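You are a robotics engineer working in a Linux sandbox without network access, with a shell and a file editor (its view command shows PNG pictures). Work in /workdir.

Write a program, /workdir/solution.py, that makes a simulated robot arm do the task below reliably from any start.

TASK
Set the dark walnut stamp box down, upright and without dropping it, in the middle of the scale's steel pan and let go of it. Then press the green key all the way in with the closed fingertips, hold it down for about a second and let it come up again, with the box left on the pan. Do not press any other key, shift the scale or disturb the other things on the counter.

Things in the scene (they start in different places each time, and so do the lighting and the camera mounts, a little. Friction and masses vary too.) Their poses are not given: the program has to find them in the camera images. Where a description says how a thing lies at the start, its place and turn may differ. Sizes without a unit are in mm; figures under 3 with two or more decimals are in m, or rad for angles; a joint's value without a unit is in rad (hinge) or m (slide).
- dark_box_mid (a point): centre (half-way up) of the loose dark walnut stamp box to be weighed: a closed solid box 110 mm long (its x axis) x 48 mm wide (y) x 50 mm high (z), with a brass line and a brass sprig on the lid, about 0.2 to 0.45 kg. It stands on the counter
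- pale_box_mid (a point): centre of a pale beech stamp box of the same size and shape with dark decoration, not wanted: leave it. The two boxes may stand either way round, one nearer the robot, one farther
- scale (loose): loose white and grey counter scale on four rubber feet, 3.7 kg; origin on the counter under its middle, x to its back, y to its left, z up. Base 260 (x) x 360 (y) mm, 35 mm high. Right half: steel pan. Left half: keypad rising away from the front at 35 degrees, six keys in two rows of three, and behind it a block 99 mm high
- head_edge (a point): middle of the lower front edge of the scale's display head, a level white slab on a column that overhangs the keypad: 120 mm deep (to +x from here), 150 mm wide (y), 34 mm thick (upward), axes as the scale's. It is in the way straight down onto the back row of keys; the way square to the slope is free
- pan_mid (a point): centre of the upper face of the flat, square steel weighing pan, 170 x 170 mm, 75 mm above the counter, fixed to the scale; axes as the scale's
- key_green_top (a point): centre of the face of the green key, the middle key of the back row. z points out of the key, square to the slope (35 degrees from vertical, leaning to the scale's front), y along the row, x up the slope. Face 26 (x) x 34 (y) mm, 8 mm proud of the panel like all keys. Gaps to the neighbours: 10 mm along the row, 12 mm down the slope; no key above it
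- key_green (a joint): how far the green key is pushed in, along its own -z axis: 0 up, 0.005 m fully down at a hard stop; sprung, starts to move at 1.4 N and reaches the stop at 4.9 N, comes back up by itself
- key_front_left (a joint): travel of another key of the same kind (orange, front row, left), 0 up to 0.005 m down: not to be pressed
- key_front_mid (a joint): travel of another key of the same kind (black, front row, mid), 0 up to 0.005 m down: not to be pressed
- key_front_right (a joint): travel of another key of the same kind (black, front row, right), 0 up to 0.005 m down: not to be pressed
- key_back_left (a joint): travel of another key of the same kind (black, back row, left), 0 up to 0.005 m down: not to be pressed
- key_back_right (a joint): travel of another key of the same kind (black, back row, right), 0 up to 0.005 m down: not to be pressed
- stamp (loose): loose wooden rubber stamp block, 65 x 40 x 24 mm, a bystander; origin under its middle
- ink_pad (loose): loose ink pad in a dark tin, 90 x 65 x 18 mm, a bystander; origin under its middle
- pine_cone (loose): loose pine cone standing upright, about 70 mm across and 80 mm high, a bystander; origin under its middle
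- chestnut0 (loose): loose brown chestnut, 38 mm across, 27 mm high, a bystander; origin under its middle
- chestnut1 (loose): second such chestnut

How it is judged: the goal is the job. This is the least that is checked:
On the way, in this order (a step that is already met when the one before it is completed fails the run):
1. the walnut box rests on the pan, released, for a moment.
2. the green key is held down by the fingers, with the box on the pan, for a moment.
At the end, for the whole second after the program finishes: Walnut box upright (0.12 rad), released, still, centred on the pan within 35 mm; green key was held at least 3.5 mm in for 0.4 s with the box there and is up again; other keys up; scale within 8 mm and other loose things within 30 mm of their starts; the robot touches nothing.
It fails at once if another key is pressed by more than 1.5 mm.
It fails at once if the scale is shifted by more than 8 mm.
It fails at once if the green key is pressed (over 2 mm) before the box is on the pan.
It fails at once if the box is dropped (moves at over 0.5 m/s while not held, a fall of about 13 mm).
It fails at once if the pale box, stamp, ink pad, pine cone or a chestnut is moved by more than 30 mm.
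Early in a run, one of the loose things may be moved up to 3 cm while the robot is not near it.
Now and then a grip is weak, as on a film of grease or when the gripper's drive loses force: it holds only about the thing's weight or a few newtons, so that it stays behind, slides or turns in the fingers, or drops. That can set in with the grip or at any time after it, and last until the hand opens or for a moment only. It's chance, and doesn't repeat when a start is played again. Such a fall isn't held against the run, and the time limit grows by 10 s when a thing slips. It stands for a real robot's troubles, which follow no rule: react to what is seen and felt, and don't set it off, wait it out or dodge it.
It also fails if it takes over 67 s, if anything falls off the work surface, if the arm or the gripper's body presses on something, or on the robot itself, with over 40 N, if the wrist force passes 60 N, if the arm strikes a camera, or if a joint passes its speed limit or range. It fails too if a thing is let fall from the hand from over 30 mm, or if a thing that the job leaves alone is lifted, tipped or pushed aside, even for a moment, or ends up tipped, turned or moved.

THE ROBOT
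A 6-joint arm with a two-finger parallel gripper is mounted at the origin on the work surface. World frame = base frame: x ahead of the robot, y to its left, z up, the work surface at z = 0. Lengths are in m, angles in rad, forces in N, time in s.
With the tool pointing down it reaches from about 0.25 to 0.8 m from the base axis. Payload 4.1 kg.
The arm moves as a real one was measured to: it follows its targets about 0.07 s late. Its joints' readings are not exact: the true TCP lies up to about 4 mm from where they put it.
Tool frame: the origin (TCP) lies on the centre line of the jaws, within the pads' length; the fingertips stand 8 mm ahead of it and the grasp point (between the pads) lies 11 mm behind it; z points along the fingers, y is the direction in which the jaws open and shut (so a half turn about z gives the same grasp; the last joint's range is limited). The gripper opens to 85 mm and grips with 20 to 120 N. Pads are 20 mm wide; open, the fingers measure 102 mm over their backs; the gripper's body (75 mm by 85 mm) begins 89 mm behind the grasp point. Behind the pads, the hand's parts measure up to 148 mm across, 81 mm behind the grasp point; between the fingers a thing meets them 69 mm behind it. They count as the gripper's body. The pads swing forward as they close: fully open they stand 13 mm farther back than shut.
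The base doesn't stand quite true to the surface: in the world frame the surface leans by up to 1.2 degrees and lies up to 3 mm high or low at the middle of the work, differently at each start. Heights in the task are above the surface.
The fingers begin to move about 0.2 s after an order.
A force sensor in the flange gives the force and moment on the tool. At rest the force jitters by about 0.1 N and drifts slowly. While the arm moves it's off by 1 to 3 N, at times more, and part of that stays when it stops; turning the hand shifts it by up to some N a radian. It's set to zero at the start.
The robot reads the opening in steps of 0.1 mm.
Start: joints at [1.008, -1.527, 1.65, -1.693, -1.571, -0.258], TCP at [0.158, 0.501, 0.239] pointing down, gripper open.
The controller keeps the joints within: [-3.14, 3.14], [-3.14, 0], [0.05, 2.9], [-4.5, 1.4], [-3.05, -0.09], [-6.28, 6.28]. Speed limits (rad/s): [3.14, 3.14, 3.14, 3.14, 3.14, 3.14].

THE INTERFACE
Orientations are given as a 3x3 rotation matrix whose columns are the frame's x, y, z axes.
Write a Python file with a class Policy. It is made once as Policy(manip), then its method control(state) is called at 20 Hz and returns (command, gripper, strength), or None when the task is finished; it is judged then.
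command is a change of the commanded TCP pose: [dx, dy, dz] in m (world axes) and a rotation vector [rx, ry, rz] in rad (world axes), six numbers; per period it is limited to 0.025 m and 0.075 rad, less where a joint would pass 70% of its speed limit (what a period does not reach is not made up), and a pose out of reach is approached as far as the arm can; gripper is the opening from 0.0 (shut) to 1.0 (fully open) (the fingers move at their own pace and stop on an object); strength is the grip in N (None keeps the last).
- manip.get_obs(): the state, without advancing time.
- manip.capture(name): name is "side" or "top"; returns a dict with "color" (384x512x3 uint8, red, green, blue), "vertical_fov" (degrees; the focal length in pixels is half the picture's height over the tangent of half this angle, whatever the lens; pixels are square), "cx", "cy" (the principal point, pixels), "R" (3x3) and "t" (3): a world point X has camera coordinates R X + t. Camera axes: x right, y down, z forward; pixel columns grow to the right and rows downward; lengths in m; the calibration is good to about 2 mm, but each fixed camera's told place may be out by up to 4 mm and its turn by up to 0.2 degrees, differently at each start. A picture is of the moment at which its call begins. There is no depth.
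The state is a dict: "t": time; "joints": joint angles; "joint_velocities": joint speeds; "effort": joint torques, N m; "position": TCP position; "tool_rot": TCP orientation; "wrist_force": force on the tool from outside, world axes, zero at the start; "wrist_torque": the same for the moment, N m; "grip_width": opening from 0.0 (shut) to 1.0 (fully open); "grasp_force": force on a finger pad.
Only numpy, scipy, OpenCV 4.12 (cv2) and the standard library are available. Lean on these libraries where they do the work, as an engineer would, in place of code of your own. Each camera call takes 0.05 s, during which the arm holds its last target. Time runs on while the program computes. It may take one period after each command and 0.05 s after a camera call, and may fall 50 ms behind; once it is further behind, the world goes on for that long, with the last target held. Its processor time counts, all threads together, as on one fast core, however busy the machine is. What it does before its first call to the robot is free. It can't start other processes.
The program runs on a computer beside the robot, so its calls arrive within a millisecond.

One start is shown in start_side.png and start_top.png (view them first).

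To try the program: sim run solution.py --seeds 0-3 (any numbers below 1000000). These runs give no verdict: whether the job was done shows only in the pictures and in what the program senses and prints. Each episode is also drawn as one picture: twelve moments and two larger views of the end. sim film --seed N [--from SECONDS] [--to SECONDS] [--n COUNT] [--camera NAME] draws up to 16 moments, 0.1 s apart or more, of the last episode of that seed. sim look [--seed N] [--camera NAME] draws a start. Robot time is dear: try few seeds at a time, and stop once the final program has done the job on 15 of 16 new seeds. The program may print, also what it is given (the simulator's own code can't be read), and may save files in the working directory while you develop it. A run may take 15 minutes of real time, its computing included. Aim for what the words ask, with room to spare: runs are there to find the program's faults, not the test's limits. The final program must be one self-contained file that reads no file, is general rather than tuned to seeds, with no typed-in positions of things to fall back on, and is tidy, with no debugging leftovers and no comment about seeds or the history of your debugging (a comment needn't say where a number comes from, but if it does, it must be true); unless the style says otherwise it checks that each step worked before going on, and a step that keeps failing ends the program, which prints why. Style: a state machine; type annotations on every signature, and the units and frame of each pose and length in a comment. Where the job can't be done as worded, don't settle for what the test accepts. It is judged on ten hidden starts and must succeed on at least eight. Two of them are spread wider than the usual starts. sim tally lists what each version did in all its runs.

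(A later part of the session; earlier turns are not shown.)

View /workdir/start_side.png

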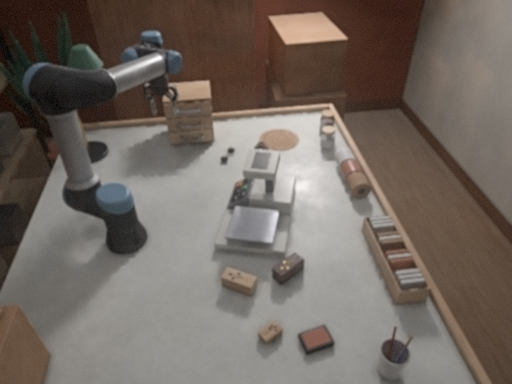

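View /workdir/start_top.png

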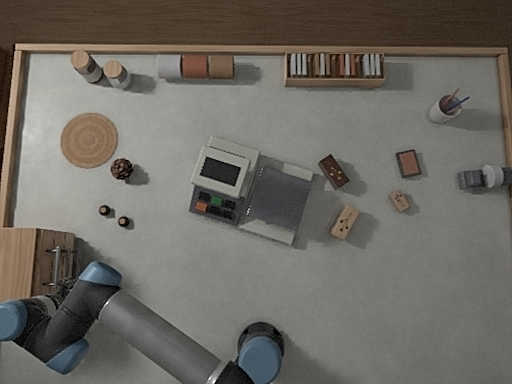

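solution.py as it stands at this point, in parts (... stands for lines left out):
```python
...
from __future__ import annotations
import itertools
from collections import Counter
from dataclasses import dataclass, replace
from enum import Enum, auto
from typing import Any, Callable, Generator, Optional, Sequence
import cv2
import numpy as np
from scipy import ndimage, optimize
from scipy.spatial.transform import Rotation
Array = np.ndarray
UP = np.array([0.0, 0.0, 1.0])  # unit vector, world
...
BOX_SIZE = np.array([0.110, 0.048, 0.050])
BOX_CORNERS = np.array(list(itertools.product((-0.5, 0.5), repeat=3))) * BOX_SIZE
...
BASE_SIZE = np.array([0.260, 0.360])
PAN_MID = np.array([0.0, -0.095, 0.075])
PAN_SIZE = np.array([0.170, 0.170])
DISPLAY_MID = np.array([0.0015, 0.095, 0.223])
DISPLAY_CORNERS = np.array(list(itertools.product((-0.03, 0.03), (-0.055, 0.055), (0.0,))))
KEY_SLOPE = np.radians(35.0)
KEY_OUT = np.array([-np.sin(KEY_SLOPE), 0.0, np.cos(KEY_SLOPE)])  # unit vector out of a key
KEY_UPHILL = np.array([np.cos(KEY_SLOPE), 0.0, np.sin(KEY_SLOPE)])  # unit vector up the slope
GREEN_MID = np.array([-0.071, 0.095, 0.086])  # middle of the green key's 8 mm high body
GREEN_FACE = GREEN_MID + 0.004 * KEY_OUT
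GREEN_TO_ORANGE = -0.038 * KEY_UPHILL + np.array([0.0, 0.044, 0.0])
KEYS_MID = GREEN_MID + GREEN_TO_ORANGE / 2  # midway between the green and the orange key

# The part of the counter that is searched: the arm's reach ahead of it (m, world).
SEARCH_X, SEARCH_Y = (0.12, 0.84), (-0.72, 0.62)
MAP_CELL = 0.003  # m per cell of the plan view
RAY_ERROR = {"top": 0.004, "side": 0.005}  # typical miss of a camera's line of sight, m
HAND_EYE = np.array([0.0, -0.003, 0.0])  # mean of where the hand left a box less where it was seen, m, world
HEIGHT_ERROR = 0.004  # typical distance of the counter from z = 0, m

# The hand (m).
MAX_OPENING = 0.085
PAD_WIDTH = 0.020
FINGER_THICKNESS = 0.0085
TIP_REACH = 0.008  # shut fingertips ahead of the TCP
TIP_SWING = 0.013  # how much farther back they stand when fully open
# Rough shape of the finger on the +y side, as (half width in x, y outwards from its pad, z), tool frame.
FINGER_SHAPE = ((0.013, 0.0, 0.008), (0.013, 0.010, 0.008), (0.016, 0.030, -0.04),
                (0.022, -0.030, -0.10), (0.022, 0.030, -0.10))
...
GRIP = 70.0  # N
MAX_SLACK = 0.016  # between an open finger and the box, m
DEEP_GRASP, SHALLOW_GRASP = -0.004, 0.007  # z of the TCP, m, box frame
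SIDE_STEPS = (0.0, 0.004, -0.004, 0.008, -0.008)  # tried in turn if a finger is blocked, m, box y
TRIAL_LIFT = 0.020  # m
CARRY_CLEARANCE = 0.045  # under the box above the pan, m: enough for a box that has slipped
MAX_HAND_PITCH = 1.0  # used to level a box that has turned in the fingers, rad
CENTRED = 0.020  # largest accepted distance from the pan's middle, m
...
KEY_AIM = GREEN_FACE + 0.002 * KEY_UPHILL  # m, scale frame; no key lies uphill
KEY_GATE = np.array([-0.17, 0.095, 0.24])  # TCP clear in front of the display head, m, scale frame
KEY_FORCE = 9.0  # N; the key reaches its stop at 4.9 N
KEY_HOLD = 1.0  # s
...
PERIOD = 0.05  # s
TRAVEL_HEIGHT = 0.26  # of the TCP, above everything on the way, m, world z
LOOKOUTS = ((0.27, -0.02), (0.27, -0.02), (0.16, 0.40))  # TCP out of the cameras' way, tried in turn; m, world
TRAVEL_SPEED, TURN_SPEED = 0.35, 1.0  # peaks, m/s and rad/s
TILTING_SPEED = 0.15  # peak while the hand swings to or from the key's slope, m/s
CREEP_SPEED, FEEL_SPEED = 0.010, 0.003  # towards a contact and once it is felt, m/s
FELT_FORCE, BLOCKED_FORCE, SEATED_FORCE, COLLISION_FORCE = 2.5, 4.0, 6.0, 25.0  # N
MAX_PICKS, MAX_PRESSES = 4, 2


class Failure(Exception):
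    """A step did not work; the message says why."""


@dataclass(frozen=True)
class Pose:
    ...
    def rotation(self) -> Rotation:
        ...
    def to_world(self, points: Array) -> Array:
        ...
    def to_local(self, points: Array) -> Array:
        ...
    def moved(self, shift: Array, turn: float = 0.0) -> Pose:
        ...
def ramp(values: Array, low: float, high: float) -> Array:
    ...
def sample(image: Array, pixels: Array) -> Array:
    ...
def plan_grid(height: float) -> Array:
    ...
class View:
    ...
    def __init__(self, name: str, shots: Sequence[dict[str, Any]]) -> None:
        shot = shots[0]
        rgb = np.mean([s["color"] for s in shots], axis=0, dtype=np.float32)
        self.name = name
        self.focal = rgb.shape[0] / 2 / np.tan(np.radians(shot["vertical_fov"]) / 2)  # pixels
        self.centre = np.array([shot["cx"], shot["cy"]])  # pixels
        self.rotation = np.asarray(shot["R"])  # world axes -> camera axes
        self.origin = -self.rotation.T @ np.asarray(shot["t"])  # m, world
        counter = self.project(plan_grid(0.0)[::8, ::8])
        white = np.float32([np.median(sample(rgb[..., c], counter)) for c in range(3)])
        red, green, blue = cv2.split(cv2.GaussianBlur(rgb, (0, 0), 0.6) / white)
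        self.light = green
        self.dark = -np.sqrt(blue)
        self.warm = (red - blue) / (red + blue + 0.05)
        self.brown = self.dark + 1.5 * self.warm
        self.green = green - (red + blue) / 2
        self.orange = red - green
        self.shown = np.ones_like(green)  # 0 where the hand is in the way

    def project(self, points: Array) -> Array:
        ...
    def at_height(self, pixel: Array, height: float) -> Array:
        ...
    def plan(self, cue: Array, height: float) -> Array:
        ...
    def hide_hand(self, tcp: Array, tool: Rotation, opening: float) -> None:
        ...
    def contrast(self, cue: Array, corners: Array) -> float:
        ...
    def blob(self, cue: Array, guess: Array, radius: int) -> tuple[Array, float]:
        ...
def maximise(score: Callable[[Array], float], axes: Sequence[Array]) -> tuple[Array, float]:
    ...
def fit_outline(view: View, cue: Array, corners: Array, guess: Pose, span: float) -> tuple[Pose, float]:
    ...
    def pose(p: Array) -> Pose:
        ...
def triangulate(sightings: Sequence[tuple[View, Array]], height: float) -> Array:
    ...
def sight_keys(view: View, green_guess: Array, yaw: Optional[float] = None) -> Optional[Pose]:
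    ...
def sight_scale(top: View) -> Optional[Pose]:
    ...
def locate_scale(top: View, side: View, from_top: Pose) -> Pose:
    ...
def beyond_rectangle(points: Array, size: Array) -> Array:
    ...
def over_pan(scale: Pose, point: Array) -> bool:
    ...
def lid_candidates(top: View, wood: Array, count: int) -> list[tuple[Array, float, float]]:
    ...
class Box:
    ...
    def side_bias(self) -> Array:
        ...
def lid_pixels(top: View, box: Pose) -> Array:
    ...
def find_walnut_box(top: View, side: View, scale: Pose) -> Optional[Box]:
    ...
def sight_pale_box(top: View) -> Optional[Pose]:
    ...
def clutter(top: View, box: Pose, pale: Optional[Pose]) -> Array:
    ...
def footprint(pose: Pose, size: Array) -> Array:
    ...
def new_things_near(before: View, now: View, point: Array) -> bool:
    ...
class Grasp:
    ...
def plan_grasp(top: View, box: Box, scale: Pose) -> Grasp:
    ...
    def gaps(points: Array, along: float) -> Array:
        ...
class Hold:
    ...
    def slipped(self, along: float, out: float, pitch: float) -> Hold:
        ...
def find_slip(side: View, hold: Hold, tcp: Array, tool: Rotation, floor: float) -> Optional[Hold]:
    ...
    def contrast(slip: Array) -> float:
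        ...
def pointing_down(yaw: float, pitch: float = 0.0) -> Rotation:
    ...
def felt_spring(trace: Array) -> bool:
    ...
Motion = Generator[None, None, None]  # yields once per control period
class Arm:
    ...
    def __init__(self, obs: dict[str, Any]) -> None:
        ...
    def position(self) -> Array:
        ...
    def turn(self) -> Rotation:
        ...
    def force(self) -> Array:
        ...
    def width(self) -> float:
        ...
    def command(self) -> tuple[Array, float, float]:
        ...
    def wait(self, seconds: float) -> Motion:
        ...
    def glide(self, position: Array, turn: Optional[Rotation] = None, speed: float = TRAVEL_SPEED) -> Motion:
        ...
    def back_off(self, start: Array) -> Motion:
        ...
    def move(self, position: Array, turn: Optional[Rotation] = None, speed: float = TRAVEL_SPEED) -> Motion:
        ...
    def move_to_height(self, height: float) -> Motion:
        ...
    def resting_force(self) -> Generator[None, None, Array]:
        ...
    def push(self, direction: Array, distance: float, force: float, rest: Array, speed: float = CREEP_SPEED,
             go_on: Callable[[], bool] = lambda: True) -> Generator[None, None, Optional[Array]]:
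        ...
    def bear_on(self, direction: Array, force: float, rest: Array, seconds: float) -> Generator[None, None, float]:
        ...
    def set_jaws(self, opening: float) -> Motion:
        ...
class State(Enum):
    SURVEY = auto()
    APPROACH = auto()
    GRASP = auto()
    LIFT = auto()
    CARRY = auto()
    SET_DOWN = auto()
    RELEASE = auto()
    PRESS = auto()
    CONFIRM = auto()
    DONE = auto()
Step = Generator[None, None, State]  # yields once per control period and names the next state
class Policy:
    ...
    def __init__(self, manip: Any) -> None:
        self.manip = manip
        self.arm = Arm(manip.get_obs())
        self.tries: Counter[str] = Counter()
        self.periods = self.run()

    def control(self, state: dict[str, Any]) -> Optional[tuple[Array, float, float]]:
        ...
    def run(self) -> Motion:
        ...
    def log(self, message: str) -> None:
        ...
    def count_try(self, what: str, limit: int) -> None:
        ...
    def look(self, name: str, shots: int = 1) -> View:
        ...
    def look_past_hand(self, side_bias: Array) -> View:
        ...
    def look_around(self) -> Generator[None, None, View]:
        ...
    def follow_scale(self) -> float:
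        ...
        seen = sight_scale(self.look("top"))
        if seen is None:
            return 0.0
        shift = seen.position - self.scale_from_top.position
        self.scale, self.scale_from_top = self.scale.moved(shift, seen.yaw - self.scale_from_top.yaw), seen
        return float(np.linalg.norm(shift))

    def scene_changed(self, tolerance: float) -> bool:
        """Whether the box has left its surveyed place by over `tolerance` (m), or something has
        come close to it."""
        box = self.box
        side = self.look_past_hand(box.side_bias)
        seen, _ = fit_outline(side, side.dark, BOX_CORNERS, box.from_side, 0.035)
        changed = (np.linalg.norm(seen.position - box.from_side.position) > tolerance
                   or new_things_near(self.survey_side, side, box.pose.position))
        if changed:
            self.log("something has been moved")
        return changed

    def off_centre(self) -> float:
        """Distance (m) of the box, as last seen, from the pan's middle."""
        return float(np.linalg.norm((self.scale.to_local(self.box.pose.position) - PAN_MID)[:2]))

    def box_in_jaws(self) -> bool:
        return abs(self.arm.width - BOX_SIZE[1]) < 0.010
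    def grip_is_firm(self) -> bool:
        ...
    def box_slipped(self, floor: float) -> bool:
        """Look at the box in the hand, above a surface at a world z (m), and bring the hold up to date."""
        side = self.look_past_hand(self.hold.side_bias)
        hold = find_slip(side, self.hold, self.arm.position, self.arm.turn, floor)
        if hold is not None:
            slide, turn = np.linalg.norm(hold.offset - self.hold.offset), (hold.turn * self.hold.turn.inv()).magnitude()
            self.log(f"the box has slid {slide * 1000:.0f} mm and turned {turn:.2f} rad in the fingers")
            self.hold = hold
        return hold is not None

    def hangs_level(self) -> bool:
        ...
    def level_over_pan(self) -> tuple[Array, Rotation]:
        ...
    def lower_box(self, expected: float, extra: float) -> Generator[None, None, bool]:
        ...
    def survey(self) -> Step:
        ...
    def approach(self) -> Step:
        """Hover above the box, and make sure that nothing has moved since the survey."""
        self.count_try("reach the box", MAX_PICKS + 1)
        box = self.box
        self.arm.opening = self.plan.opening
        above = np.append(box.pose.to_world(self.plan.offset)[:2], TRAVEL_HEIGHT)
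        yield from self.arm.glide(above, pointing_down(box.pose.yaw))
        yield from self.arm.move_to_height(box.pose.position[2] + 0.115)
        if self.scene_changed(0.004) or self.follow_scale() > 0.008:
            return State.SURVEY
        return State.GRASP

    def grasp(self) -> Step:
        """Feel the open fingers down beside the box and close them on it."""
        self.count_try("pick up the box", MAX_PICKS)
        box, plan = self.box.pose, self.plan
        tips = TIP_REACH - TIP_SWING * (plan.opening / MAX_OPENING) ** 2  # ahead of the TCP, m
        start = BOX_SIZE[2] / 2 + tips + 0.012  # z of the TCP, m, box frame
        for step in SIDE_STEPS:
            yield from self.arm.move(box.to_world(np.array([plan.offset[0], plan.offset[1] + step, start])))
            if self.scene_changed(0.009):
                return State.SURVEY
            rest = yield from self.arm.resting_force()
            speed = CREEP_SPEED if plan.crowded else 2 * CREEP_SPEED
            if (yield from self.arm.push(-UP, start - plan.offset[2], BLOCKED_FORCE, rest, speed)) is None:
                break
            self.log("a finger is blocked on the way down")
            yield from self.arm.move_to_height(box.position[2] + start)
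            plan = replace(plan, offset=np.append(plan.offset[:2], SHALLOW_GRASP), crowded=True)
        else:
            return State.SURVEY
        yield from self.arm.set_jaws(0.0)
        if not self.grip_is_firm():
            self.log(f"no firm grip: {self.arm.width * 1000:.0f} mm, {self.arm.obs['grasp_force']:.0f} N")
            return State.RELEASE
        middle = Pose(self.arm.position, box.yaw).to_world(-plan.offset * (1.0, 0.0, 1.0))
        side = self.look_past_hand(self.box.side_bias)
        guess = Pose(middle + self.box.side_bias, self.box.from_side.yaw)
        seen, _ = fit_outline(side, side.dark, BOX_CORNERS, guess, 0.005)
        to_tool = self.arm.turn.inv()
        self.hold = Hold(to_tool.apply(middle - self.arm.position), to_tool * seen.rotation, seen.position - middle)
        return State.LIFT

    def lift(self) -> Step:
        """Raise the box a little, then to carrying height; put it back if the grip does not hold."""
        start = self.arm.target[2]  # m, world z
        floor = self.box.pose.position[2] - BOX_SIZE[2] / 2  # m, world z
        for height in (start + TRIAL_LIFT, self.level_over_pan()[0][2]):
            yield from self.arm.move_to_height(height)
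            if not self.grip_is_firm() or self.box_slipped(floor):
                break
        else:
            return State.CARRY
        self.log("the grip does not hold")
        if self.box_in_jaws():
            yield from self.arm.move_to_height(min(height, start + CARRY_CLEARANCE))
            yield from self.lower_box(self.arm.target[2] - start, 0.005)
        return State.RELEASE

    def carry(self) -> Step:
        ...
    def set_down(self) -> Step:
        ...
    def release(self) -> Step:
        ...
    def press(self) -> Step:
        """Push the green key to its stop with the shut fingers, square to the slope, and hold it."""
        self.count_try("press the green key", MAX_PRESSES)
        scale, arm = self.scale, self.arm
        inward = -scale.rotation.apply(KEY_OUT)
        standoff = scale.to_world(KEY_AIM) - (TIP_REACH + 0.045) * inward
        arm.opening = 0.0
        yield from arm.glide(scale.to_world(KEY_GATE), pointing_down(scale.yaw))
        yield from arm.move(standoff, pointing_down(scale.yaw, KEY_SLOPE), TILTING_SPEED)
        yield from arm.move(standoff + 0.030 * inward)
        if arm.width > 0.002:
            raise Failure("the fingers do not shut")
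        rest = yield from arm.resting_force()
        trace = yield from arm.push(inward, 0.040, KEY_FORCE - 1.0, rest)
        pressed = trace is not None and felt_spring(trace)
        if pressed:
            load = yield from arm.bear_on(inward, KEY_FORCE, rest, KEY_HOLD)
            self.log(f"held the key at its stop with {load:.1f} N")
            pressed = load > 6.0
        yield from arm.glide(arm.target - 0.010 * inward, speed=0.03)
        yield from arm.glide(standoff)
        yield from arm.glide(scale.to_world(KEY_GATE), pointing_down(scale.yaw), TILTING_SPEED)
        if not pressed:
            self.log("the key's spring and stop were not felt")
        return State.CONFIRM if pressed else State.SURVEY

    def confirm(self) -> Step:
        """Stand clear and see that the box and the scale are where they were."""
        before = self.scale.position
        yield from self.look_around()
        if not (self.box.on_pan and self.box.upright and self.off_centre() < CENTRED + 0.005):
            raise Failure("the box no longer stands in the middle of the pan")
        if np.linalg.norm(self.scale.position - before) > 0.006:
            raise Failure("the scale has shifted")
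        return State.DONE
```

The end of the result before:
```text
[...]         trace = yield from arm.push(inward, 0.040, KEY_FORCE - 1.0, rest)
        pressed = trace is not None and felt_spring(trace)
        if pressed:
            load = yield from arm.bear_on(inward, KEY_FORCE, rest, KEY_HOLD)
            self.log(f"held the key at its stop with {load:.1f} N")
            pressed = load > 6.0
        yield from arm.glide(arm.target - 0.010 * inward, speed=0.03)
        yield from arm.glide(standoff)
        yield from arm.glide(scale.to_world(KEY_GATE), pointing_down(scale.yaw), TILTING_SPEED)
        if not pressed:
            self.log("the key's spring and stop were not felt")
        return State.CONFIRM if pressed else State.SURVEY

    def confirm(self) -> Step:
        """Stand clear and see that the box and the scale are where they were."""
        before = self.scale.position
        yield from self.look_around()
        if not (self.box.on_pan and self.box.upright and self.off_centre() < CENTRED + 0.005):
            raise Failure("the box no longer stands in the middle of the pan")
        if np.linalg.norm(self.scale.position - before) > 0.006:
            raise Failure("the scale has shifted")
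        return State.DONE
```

```bash
cd /workdir; cat > t8.py <<'E'
import pickle,glob,os
from solution import *
np.set_printoptions(precision=0,suppress=True,linewidth=200)
for f in sorted(glob.glob('data/r*.pkl'),key=os.path.getmtime):
    R=pickle.load(open(f,'rb'))
    if 'sl' not in R: continue
    V={}
    for t,c,k in R['shots']: V.setdefault((t,c),[]).append(k)
    th=[t for t,m in R['msgs'] if m.startswith('held')]
    tops=[t for t,c in V if c=='top' and t not in th]; S=[sight_scale(View('top',V[t,'top'])) for t in tops]
    e=' '.join('--' if s is None else '%.0f'%(1e3*np.linalg.norm(s.to_world(PAN_MID)-S[0].to_world(PAN_MID))) for s in S[1:])
    tg=max(t for t,m in R['msgs'] if m=='GRASP'); ta=max(t for t,m in R['msgs'] if m=='APPROACH'); tl=max(t for t,m in R['msgs'] if m=='LIFT')
    top,side=View('top',V[ta,'top']),View('side',V[ta,'side']); b=find_walnut_box(top,side,locate_scale(top,side,sight_scale(top))); o=[]
    for t in sorted(t for t,c in V if c=='side' and tg<=t<=tl):
        r=min(R['rec'],key=lambda r:abs(r['t']-t)); v=View('side',V[t,'side']); v.hide_hand(r['position']+b.side_bias,Rotation.from_matrix(r['tool_rot']),r['grip_width']*.085)
        p,c=fit_outline(v,v.dark,BOX_CORNERS,b.from_side,.035); o.append('z%.0f %s r%.2f %d'%(r['position'][2]*1e3,(p.position-b.from_side.position)[:2]*1e3,c/v.contrast(v.dark,b.from_side.to_world(BOX_CORNERS)),new_things_near(side,v,b.pose.position)))
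    print(f[5:11],e,'|',o)
E
python3 t8.py
```

```text
r16354 0 0 0 0 0 | ['z141 [-0.  1.] r1.01 0', 'z22 [0. 3.] r1.06 0']
r72446 0 0 0 0 0 | ['z140 [0. 2.] r1.01 0', 'z22 [-1.  7.] r1.13 0']
r98156 0 0 0 0 0 | ['z136 [0. 1.] r1.00 0', 'z18 [-2.  4.] r1.10 0']
r53803 1 0 1 0 0 | ['z139 [-0. -0.] r1.00 0', 'z32 [-0. -4.] r1.20 0']
r06839 0 0 0 0 0 | ['z140 [ 0. -0.] r1.00 0', 'z22 [1. 3.] r1.07 0']
r51194 0 0 0 0 0 | ['z139 [-1. -2.] r1.02 0', 'z21 [ 0. -1.] r1.01 0']
r11551 0 0 1 0 0 | ['z141 [ 0. -1.] r1.00 0', 'z22 [1. 1.] r1.02 0']
r95424 0 0 0 0 0 0 | ['z138 [0. 1.] r1.01 0', 'z20 [0. 1.] r1.03 0']
r35397 0 0 0 0 0 | ['z139 [-1.  0.] r1.01 0', 'z21 [3. 5.] r1.04 0']
r92395 0 0 0 0 0 | ['z141 [-0. -0.] r1.00 0', 'z23 [-1. -1.] r1.01 0']
r91708 0 0 1 1 0 | ['z139 [-0. -0.] r1.00 0', 'z32 [-2.  9.] r1.51 0']
r37370 0 0 0 0 0 | ['z140 [-0.  0.] r1.01 0', 'z22 [-3.  4.] r1.18 0']
r73606 0 0 0 0 | ['z140 [-1.  0.] r1.01 0', 'z59 [1. 1.] r1.02 0', 'z22 [-0.  3.] r1.07 0']
r38299 0 0 0 0 0 | ['z141 [0. 1.] r1.01 0', 'z60 [1. 0.] r1.02 0', 'z34 [ 1. -2.] r1.11 0']
r70859 0 0 0 0 0 0 0 0 | ['z141 [1. 1.] r1.00 0', 'z60 [0. 1.] r1.02 0', 'z23 [ 0. -0.] r1.00 0']
r49970 0 0 0 0 0 0 1 | ['z140 [-1.  1.] r1.01 0', 'z58 [-2.  0.] r1.03 0', 'z22 [4. 7.] r1.21 0']
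r46730 0 0 0 0 0 0 0 | ['z137 [-0. -3.] r1.03 0', 'z56 [-1.  3.] r1.11 0', 'z30 [4. 5.] r1.25 0']
r63528 0 0 0 0 0 0 0 0 | ['z216 [-0. -0.] r1.00 0', 'z134 [-0. -0.] r1.00 0', 'z98 [1. 2.] r1.02 0']
r97692 0 0 0 0 0 | ['z140 [-0.  0.] r1.00 0', 'z58 [0. 1.] r1.00 0', 'z22 [-0. -1.] r1.01 0']
r47104 0 0 0 0 0 | ['z139 [-0.  0.] r1.00 0', 'z58 [ 0. -0.] r1.03 0', 'z21 [-0. -1.] r1.01 0']
r07336 0 1 0 1 0 | ['z139 [-0. -0.] r1.00 0', 'z58 [2. 1.] r1.04 0', 'z21 [1. 1.] r1.04 0']
r04266 0 0 0 0 0 | ['z140 [0. 1.] r1.00 0', 'z59 [0. 0.] r1.00 0', 'z22 [-0.  1.] r1.03 0']
r35016 0 0 0 0 0 | ['z140 [-1. -3.] r1.04 0', 'z58 [-0.  1.] r1.03 0', 'z21 [ 0. -1.] r1.03 0']
r60743 0 0 0 0 0 | ['z140 [0. 0.] r1.00 0', 'z58 [1. 1.] r1.01 0', 'z22 [0. 2.] r1.06 0']
```

```bash
cd /workdir; python3 - <<'E'
s=open('solution.py').read()
def rep(a,b):
    global s
    assert s.count(a)==1,(a,s.count(a)); s=s.replace(a,b)
def between(a,b,new):
    global s
    i=s.index(a); j=s.index(b,i); s=s[:i]+new+s[j:]
between("    def scene_changed","    def off_centre",'''    def scene_changed(self) -> bool:
        """Whether the box has left its surveyed place, or something has come close to it.  After
        repeated alarms the survey is trusted, and the fingers' sense of touch has the last word."""
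        if self.alarms >= MAX_ALARMS:
            return False
        box = self.box
        side = self.look_past_hand(box.side_bias)
        seen, _ = fit_outline(side, side.dark, BOX_CORNERS, box.from_side, 0.035)
        changed = bool(np.linalg.norm(seen.position - box.from_side.position) > MOVED
                       or new_things_near(self.survey_side, side, box.pose.position))
        if changed:
            self.alarms += 1
            self.log("something has been moved")
        return changed

''')
rep("self.scene_changed(0.004) or self.follow_scale() > 0.008","self.scene_changed() or self.follow_scale() > MOVED")
rep("self.scene_changed(0.009)","self.scene_changed()")
rep("- before) > 0.006:","- before) > MOVED:")
rep("        self.periods = self.run()\n","        self.alarms = 0\n        self.periods = self.run()\n")
rep("MAX_PICKS, MAX_PRESSES = 4, 2\n","\n# How often a step is tried.\nMAX_PICKS, MAX_ALARMS, MAX_PRESSES = 4, 3, 2\n")
rep("HEIGHT_ERROR = 0.004  # typical distance of the counter from z = 0, m\n","HEIGHT_ERROR = 0.004  # typical distance of the counter from z = 0, m\nMOVED = 0.006  # a seen shift that counts as a move, m\n")
rep('''            if not self.grip_is_firm() or self.box_slipped(floor):''','''            if not self.box_in_jaws() or self.box_slipped(floor) or not self.grip_is_firm():''')
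rep('''            yield from self.lower_box(self.arm.target[2] - start, 0.005)''','''            middle = self.arm.position + self.arm.turn.apply(self.hold.offset)
            yield from self.lower_box(max(middle[2] - self.box.pose.position[2], 0.0), 0.008)''')
rep('''            slide, turn = np.linalg.norm(hold.offset - self.hold.offset), (hold.turn * self.hold.turn.inv()).magnitude()
''','''            slide = np.linalg.norm(hold.offset - self.hold.offset)
            turn = (hold.turn * self.hold.turn.inv()).magnitude()
''')
between("        yield from arm.glide(arm.target - 0.010 * inward","    def confirm",'''        yield from arm.glide(arm.target - 0.002 * inward, speed=0.03)
        half_up = yield from arm.resting_force()
        yield from arm.glide(arm.target - 0.010 * inward, speed=0.03)
        spring = ((yield from arm.resting_force()) - half_up) @ inward  # N
        yield from arm.glide(standoff)
        yield from arm.glide(scale.to_world(KEY_GATE), pointing_down(scale.yaw), TILTING_SPEED)
        if not pressed:
            self.log("the key's spring and stop were not felt")
            return State.SURVEY
        if spring < 1.0:
            raise Failure("the key was not felt to come up again")
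        self.log(f"the key followed the fingers up with {spring:.1f} N")
        return State.CONFIRM

''')
rep('''        self.light = green
        self.dark = -np.sqrt(blue)
        self.warm = (red - blue) / (red + blue + 0.05)
''','''        self.light = green  # 1 on the bare counter
        self.dark = -np.sqrt(blue)
        self.warm = (red - blue) / (red + blue + 0.05)  # 0 on grey, lit or shaded; above it on wood
''')
open('solution.py','w').write(s)
E
sed -n 300,420p solution.py; python3 -m pyflakes solution.py; sim run solution.py --seeds 1000-1007
```

```text
    return [(top.project(points[r, c]), yaws[np.argmax([m[r, c] for m in matches])], best[r, c])
            for r, c in peaks]


@dataclass(frozen=True)
class Box:
    """The walnut box as seen at rest."""

    pose: Pose  # best estimate
    from_top: Pose  # as each camera alone sees it
    from_side: Pose
    on_pan: bool
    upright: bool

    @property
    def side_bias(self) -> Array:
        """Where the side camera sees the box less where it is, m, world axes."""
        return self.from_side.position - self.pose.position


def lid_pixels(top: View, box: Pose) -> Array:
    """Pixels that cover the inner part of a box's upper face."""
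    x, y = np.meshgrid(np.linspace(-0.045, 0.045, 40), np.linspace(-0.010, 0.010, 10))
    return top.project(box.to_world(np.dstack([x, y, np.full_like(x, BOX_SIZE[2] / 2)])))


def find_walnut_box(top: View, side: View, scale: Pose) -> Optional[Box]:
    """The walnut box, on the counter or on the pan.  It is told from other dark brown things by
    its outline in both cameras, and is upright if the brass sprig shows on top."""
    walnut = ramp(top.warm, 0.04, 0.10) * ramp(top.light, 0.66, 0.54) * ramp(top.orange, 0.24, 0.18)
    found = []
    for pixel, yaw, match in lid_candidates(top, walnut, 3):
        on_pan = over_pan(scale, top.at_height(pixel, PAN_MID[2] + BOX_SIZE[2]))
        height = BOX_SIZE[2] / 2 + (PAN_MID[2] if on_pan else 0.0)
        guess = Pose(top.at_height(pixel, height), yaw)
        from_top, top_contrast = fit_outline(top, top.dark, BOX_CORNERS, guess, 0.005)
        from_side, side_contrast = fit_outline(side, side.dark, BOX_CORNERS, from_top, 0.02)
        lid = sample(top.light, lid_pixels(top, from_top))
        brass = np.mean(lid > np.median(lid) + 0.1)
        if match > 0.55 and top_contrast > 0.07 and side_contrast > 0.04:
            position = triangulate([(top, from_top.position), (side, from_side.position)], height)
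            box = Box(Pose(position, from_top.yaw), from_top, from_side, on_pan, brass > 0.07)
            found.append((match + top_contrast + side_contrast, box))
    return max(found, key=lambda item: item[0])[1] if found else None


def sight_pale_box(top: View) -> Optional[Pose]:
    """The pale box as the top camera sees it."""
    pixel, yaw, match = lid_candidates(top, ramp(top.warm, 0.04, 0.10) * ramp(top.light, 0.50, 0.62), 1)[0]
    if match < 0.5:
        return None
    return fit_outline(top, top.warm, BOX_CORNERS, Pose(top.at_height(pixel, BOX_SIZE[2] / 2), yaw), 0.005)[0]


def clutter(top: View, box: Pose, pale: Optional[Pose]) -> Array:
    """Points (m, world) of what stands on the counter beside the box; all as seen from the top."""
    mask = ((top.warm > 0.12) | (top.light < 0.25)).astype(np.uint8)
    boxes = [box] if pale is None else [box, pale]
    for pose in boxes:
        outline = cv2.convexHull(top.project(pose.to_world(BOX_CORNERS)).round().astype(np.int32))
        cv2.fillConvexPoly(mask, outline, 0)
        cv2.polylines(mask, [outline], True, 0, 4)
    low = 0.02  # height of the flat things, m
    points = plan_grid(low)[top.plan(mask, low) > 0]
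    return points if pale is None else np.vstack([points, footprint(pale, BOX_SIZE)])


def footprint(pose: Pose, size: Array) -> Array:
    """Points (m, world) along the edge of a rectangle (size in m) centred on a pose."""
    steps = np.linspace(-0.5, 0.5, 80)
    edge = [p for t in steps for s in (-0.5, 0.5) for p in ((t, s, 0.0), (s, t, 0.0))]
    return pose.to_world(np.array(edge) * (size[0], size[1], 0.0))


def new_things_near(before: View, now: View, point: Array) -> bool:
    """Whether wood or ink colour has come up close to a point (m, world) between two pictures."""
    rows, columns = np.indices(now.orange.shape)
    u, v = now.project(point)
    near = np.hypot(columns - u, rows - v) < 0.11 * now.focal / np.linalg.norm(point - now.origin)
    was_bare = cv2.dilate(before.orange, np.ones((3, 3), np.uint8)) < 0.04
    return np.count_nonzero(near & was_bare & (now.orange > 0.09)) > 25


@dataclass(frozen=True)
class Grasp:
    """Where the hand takes the box."""

    offset: Array  # TCP, m, box frame
    opening: float  # of the jaws on the way down, m
    crowded: bool


def plan_grasp(top: View, box: Box, scale: Pose) -> Grasp:
    """A grasp across the box, as near its middle and as deep as its neighbours allow."""
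    if box.on_pan:
        return Grasp(np.array([0.0, 0.0, DEEP_GRASP]), BOX_SIZE[1] + 2 * MAX_SLACK, False)
    things = box.from_top.to_local(clutter(top, box.from_top, sight_pale_box(top)))
    base = box.pose.to_local(footprint(scale, BASE_SIZE))
    obstacles = np.vstack([things, base])

    def gaps(points: Array, along: float) -> Array:
        """Free room (m) on the box's +y and -y sides for fingers at x = along (m, box frame)."""
        across = points[np.abs(points[:, 0] - along) < PAD_WIDTH / 2 + 0.008, 1]
        return np.array([np.min(side * across, where=side * across > 0, initial=1.0)
                         for side in (1, -1)]) - BOX_SIZE[1] / 2

    along = max((0.0, -0.01, 0.01, -0.02, 0.02), key=lambda x: min(gaps(obstacles, x).min(), 0.028) - 0.3 * abs(x))
    slack = np.clip((gaps(obstacles, along) - FINGER_THICKNESS) / 2, 0.004, MAX_SLACK)
    crowded = bool(gaps(things, along).min() < 0.04 or gaps(base, along).min() < 0.055)
    offset = np.array([along, (slack[0] - slack[1]) / 2, SHALLOW_GRASP if crowded else DEEP_GRASP])
    return Grasp(offset, float(BOX_SIZE[1] + slack.sum()), crowded)


@dataclass(frozen=True)
class Hold:
    """How the box sits in the hand."""

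    offset: Array  # the box's middle, m, tool frame
    turn: Rotation  # box axes -> tool axes
    side_bias: Array  # where the side camera sees the box less where it is, m, world axes

seed 1000: ran (40.04 s, 0.89 s of it while the program computed)
  peaks (forces smoothed over 0.04 s; joint_speed as a share of its limit): {'wrist_N': 11.66, 'joint_speed': 0.54}
  printed:
      0.0 s  SURVEY
      2.9 s  APPROACH
      5.9 s  something has been moved
      5.9 s  SURVEY
      8.5 s  APPROACH
     11.6 s  GRASP
     15.3 s  LIFT
     16.9 s  CARRY
     18.4 s  SET_DOWN
     22.1 s  RELEASE
     23.4 s  SURVEY
     25.3 s  the box stands 3 mm from the pan's middle
     25.3 s  PRESS
     33.7 s  held the key at its stop with 10.0 N
     36.7 s  the key followed the fingers up with 4.3 N
     36.7 s  CONFIRM
     38.4 s  done: the box is on the pan and the green key has been pressed
seed 1001: ran (40.91 s, 0.86 s of it while the program computed)
  peaks (forces smoothed over 0.04 s; joint_speed as a share of its limit): {'wrist_N': 14.33, 'joint_speed': 0.43}
  printed:
      0.0 s  SURVEY
      2.9 s  APPROACH
      6.2 s  something has been moved
      6.2 s  SURVEY
      9.2 s  APPROACH
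     12.4 s  GRASP
     16.2 s  LIFT
     17.8 s  CARRY
     19.4 s  SET_DOWN
     22.8 s  RELEASE
     24.0 s  SURVEY
     26.8 s  the box stands 5 mm from the pan's middle
     26.8 s  PRESS
     34.8 s  held the key at its stop with 10.2 N
     37.7 s  the key followed the fingers up with 4.9 N
     37.7 s  CONFIRM
     39.2 s  done: the box is on the pan and the green key has been pressed
seed 1002: ran (35.81 s, 0.61 s of it while the program computed)
  peaks (forces smoothed over 0.04 s; joint_speed as a share of its limit): {'wrist_N': 14.49, 'joint_speed': 0.45}
  printed:
      0.0 s  SURVEY
      2.9 s  APPROACH
      5.7 s  GRASP
      9.4 s  LIFT
     11.0 s  CARRY
     13.2 s  SET_DOWN
     16.9 s  RELEASE
     18.1 s  SURVEY
     20.9 s  the box stands 5 mm from the pan's middle
     20.9 s  PRESS
     29.1 s  held the key at its stop with 10.9 N
     32.0 s  the key followed the fingers up with 4.7 N
     32.0 s  CONFIRM
     34.1 s  done: the box is on the pan and the green key has been pressed
seed 1003: ran (39.93 s, 0.82 s of it while the program computed)
  peaks (forces smoothed over 0.04 s; joint_speed as a share of its limit): {'wrist_N': 14.86, 'joint_speed': 0.43}
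  printed:
      0.0 s  SURVEY
      2.9 s  APPROACH
      6.5 s  something has been moved
      6.5 s  SURVEY
      9.6 s  APPROACH
     13.2 s  GRASP
     16.9 s  LIFT
     18.5 s  CARRY
     19.9 s  SET_DOWN
     23.1 s  RELEASE
     24.4 s  SURVEY
     26.6 s  the box stands 2 mm from the pan's middle
     26.6 s  PRESS
     34.0 s  held the key at its stop with 9.9 N
     36.9 s  the key followed the fingers up with 4.1 N
     36.9 s  CONFIRM
     38.3 s  done: the box is on the pan and the green key has been pressed
seed 1004: ran (50.32 s, 1.02 s of it while the program computed)
  peaks (forces smoothed over 0.04 s; joint_speed as a share of its limit): {'wrist_N': 18.6, 'joint_speed': 0.45}
  printed:
      0.0 s  SURVEY
      2.9 s  APPROACH
      5.6 s  something has been moved
      5.6 s  SURVEY
      7.9 s  APPROACH
     10.5 s  GRASP
     14.3 s  LIFT
     14.9 s  the box has slid 19 mm and turned 0.10 rad in the fingers
     14.9 s  the grip does not hold
     16.4 s  RELEASE
     17.5 s  SURVEY
     19.9 s  APPROACH
     22.5 s  GRASP
     26.2 s  LIFT
     27.8 s  CARRY
     29.8 s  SET_DOWN
     32.8 s  RELEASE
     34.0 s  SURVEY
     36.3 s  the box stands 8 mm from the pan's middle
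     36.3 s  PRESS
     44.1 s  held the key at its stop with 10.6 N
     47.1 s  the key followed the fingers up with 4.8 N
     47.1 s  CONFIRM
     48.7 s  done: the box is on the pan and the green key has been pressed
seed 1005: ran (40.4 s, 0.8 s of it while the program computed)
  peaks (forces smoothed over 0.04 s; joint_speed as a share of its limit): {'wrist_N': 16.46, 'joint_speed': 0.44}
  printed:
      0.0 s  SURVEY
      2.9 s  APPROACH
      6.2 s  something has been moved
      6.2 s  SURVEY
      9.2 s  APPROACH
     12.4 s  GRASP
     16.2 s  LIFT
     17.7 s  CARRY
     19.6 s  SET_DOWN
     22.6 s  RELEASE
     23.9 s  SURVEY
     26.1 s  the box stands 6 mm from the pan's middle
     26.1 s  PRESS
     34.3 s  held the key at its stop with 10.4 N
     37.2 s  the key followed the fingers up with 3.8 N
     37.2 s  CONFIRM
     38.7 s  done: the box is on the pan and the green key has been pressed
seed 1006: ran (31.34 s, 0.94 s of it while the program computed)
  peaks (forces smoothed over 0.04 s; joint_speed as a share of its limit): {'wrist_N': 10.99, 'joint_speed': 0.45}
  printed:
      0.0 s  SURVEY
      2.9 s  APPROACH
      6.4 s  something has been moved
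      6.4 s  SURVEY
      9.6 s  APPROACH
     12.9 s  GRASP
     16.7 s  LIFT
     18.3 s  CARRY
     20.6 s  SET_DOWN
     23.4 s  RELEASE
     24.7 s  SURVEY
     29.7 s  giving up in SURVEY: the walnut box is not to be seen standing on the counter or the pan
seed 1007: ran (39.52 s, 0.92 s of it while the program computed)
  peaks (forces smoothed over 0.04 s; joint_speed as a share of its limit): {'wrist_N': 14.1, 'joint_speed': 0.45}
  printed:
      0.0 s  SURVEY
      6.0 s  APPROACH
     11.1 s  GRASP
     14.9 s  LIFT
     16.4 s  CARRY
     18.5 s  SET_DOWN
     21.8 s  RELEASE
     23.1 s  SURVEY
     25.3 s  the box stands 6 mm from the pan's middle
     25.3 s  PRESS
     33.4 s  held the key at its stop with 10.2 N
     36.3 s  the key followed the fingers up with 5.0 N
     36.3 s  CONFIRM
     37.9 s  done: the box is on the pan and the green key has been pressed
seed 1000 drawn, picture: /workdir/pics/film_52_1000.png
seed 1001 drawn, picture: /workdir/pics/film_52_1001.png
seed 1002 drawn, picture: /workdir/pics/film_52_1002.png
seed 1003 drawn, picture: /workdir/pics/film_52_1003.png
seed 1004 drawn, picture: /workdir/pics/film_52_1004.png
seed 1005 drawn, picture: /workdir/pics/film_52_1005.png
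seed 1006 drawn, picture: /workdir/pics/film_52_1006.png
seed 1007 drawn, picture: /workdir/pics/film_52_1007.png
8 run
```

View /workdir/pics/film_52_1006.png

View /workdir/pics/film_52_1007.png

```bash
cd /workdir; (cat solution.py tail.py; cat <<'E'
class Policy(Policy):
    def press(s):
        yield
        return State.DONE
E
) > dev.py; sim run dev.py --seeds 1006-1007 | grep -v drawn
```

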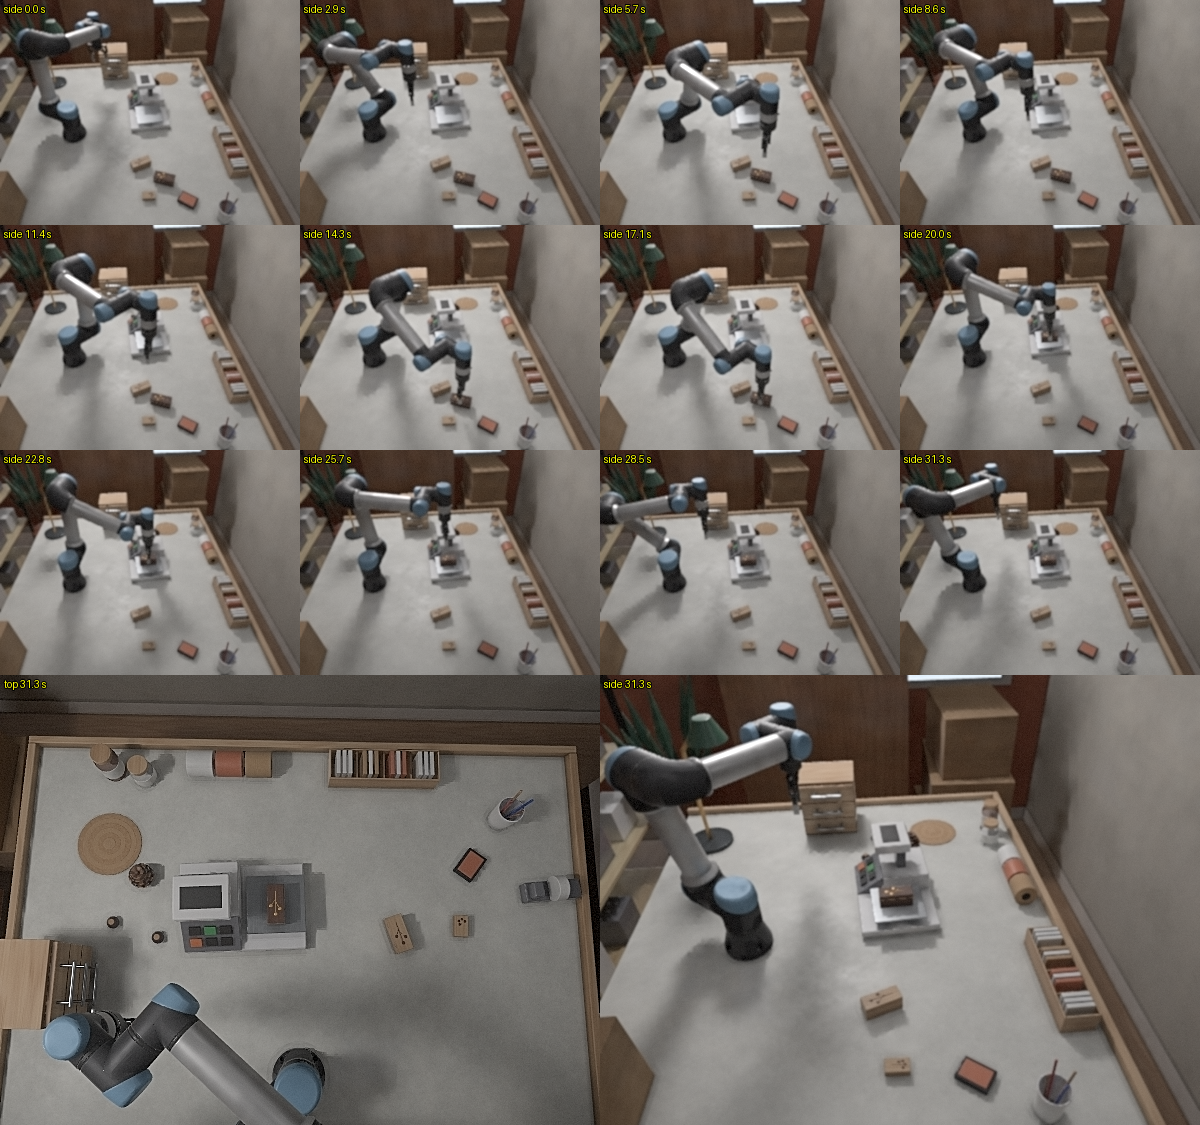

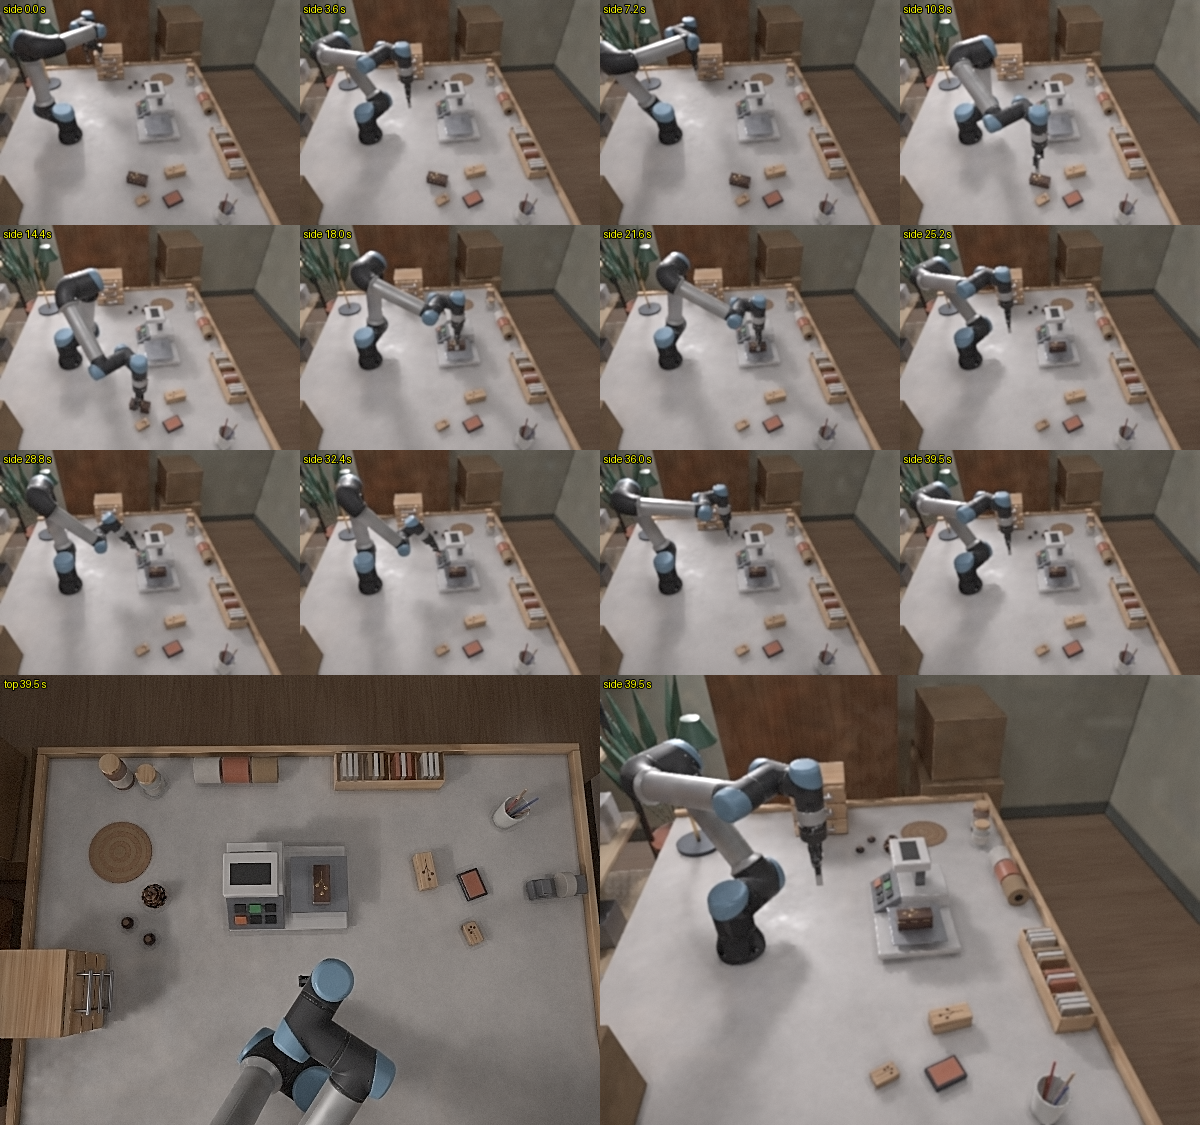

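```text
seed 1006: ran (31.41 s, 1.01 s of it while the program computed)
  peaks (forces smoothed over 0.04 s; joint_speed as a share of its limit): {'wrist_N': 10.9, 'joint_speed': 0.45}
  printed:
      6.4 s  something has been moved
     12.9 s  GRASP [ 0.513 -0.385  0.023] yaw -0.37 off [ 0.  0. -4.] open 80
     23.4 s  RELEASE box-pan [-0.  -0.   5.7]
     29.7 s  giving up in SURVEY: the walnut box is not to be seen standing on the counter or the pan
    /workdir/data/r20896.pkl
seed 1007: ran (26.42 s, 0.72 s of it while the program computed)
  peaks (forces smoothed over 0.04 s; joint_speed as a share of its limit): {'wrist_N': 12.83, 'joint_speed': 0.45}
  printed:
     11.1 s  GRASP [ 0.408 -0.394  0.025] yaw -0.38 off [ 0.  0. -4.] open 80
     21.3 s  RELEASE box-pan [0.3 0.2 5.8]
     24.7 s  the box stands 7 mm from the pan's middle
     24.7 s  PRESS scale [ 0.55   0.064 -0.001] -0.00 seen-hand [-4.7 -5.  -4.6]
     25.1 s  done: the box is on the pan and the green key has been pressed
    /workdir/data/r30450.pkl
2 run
```

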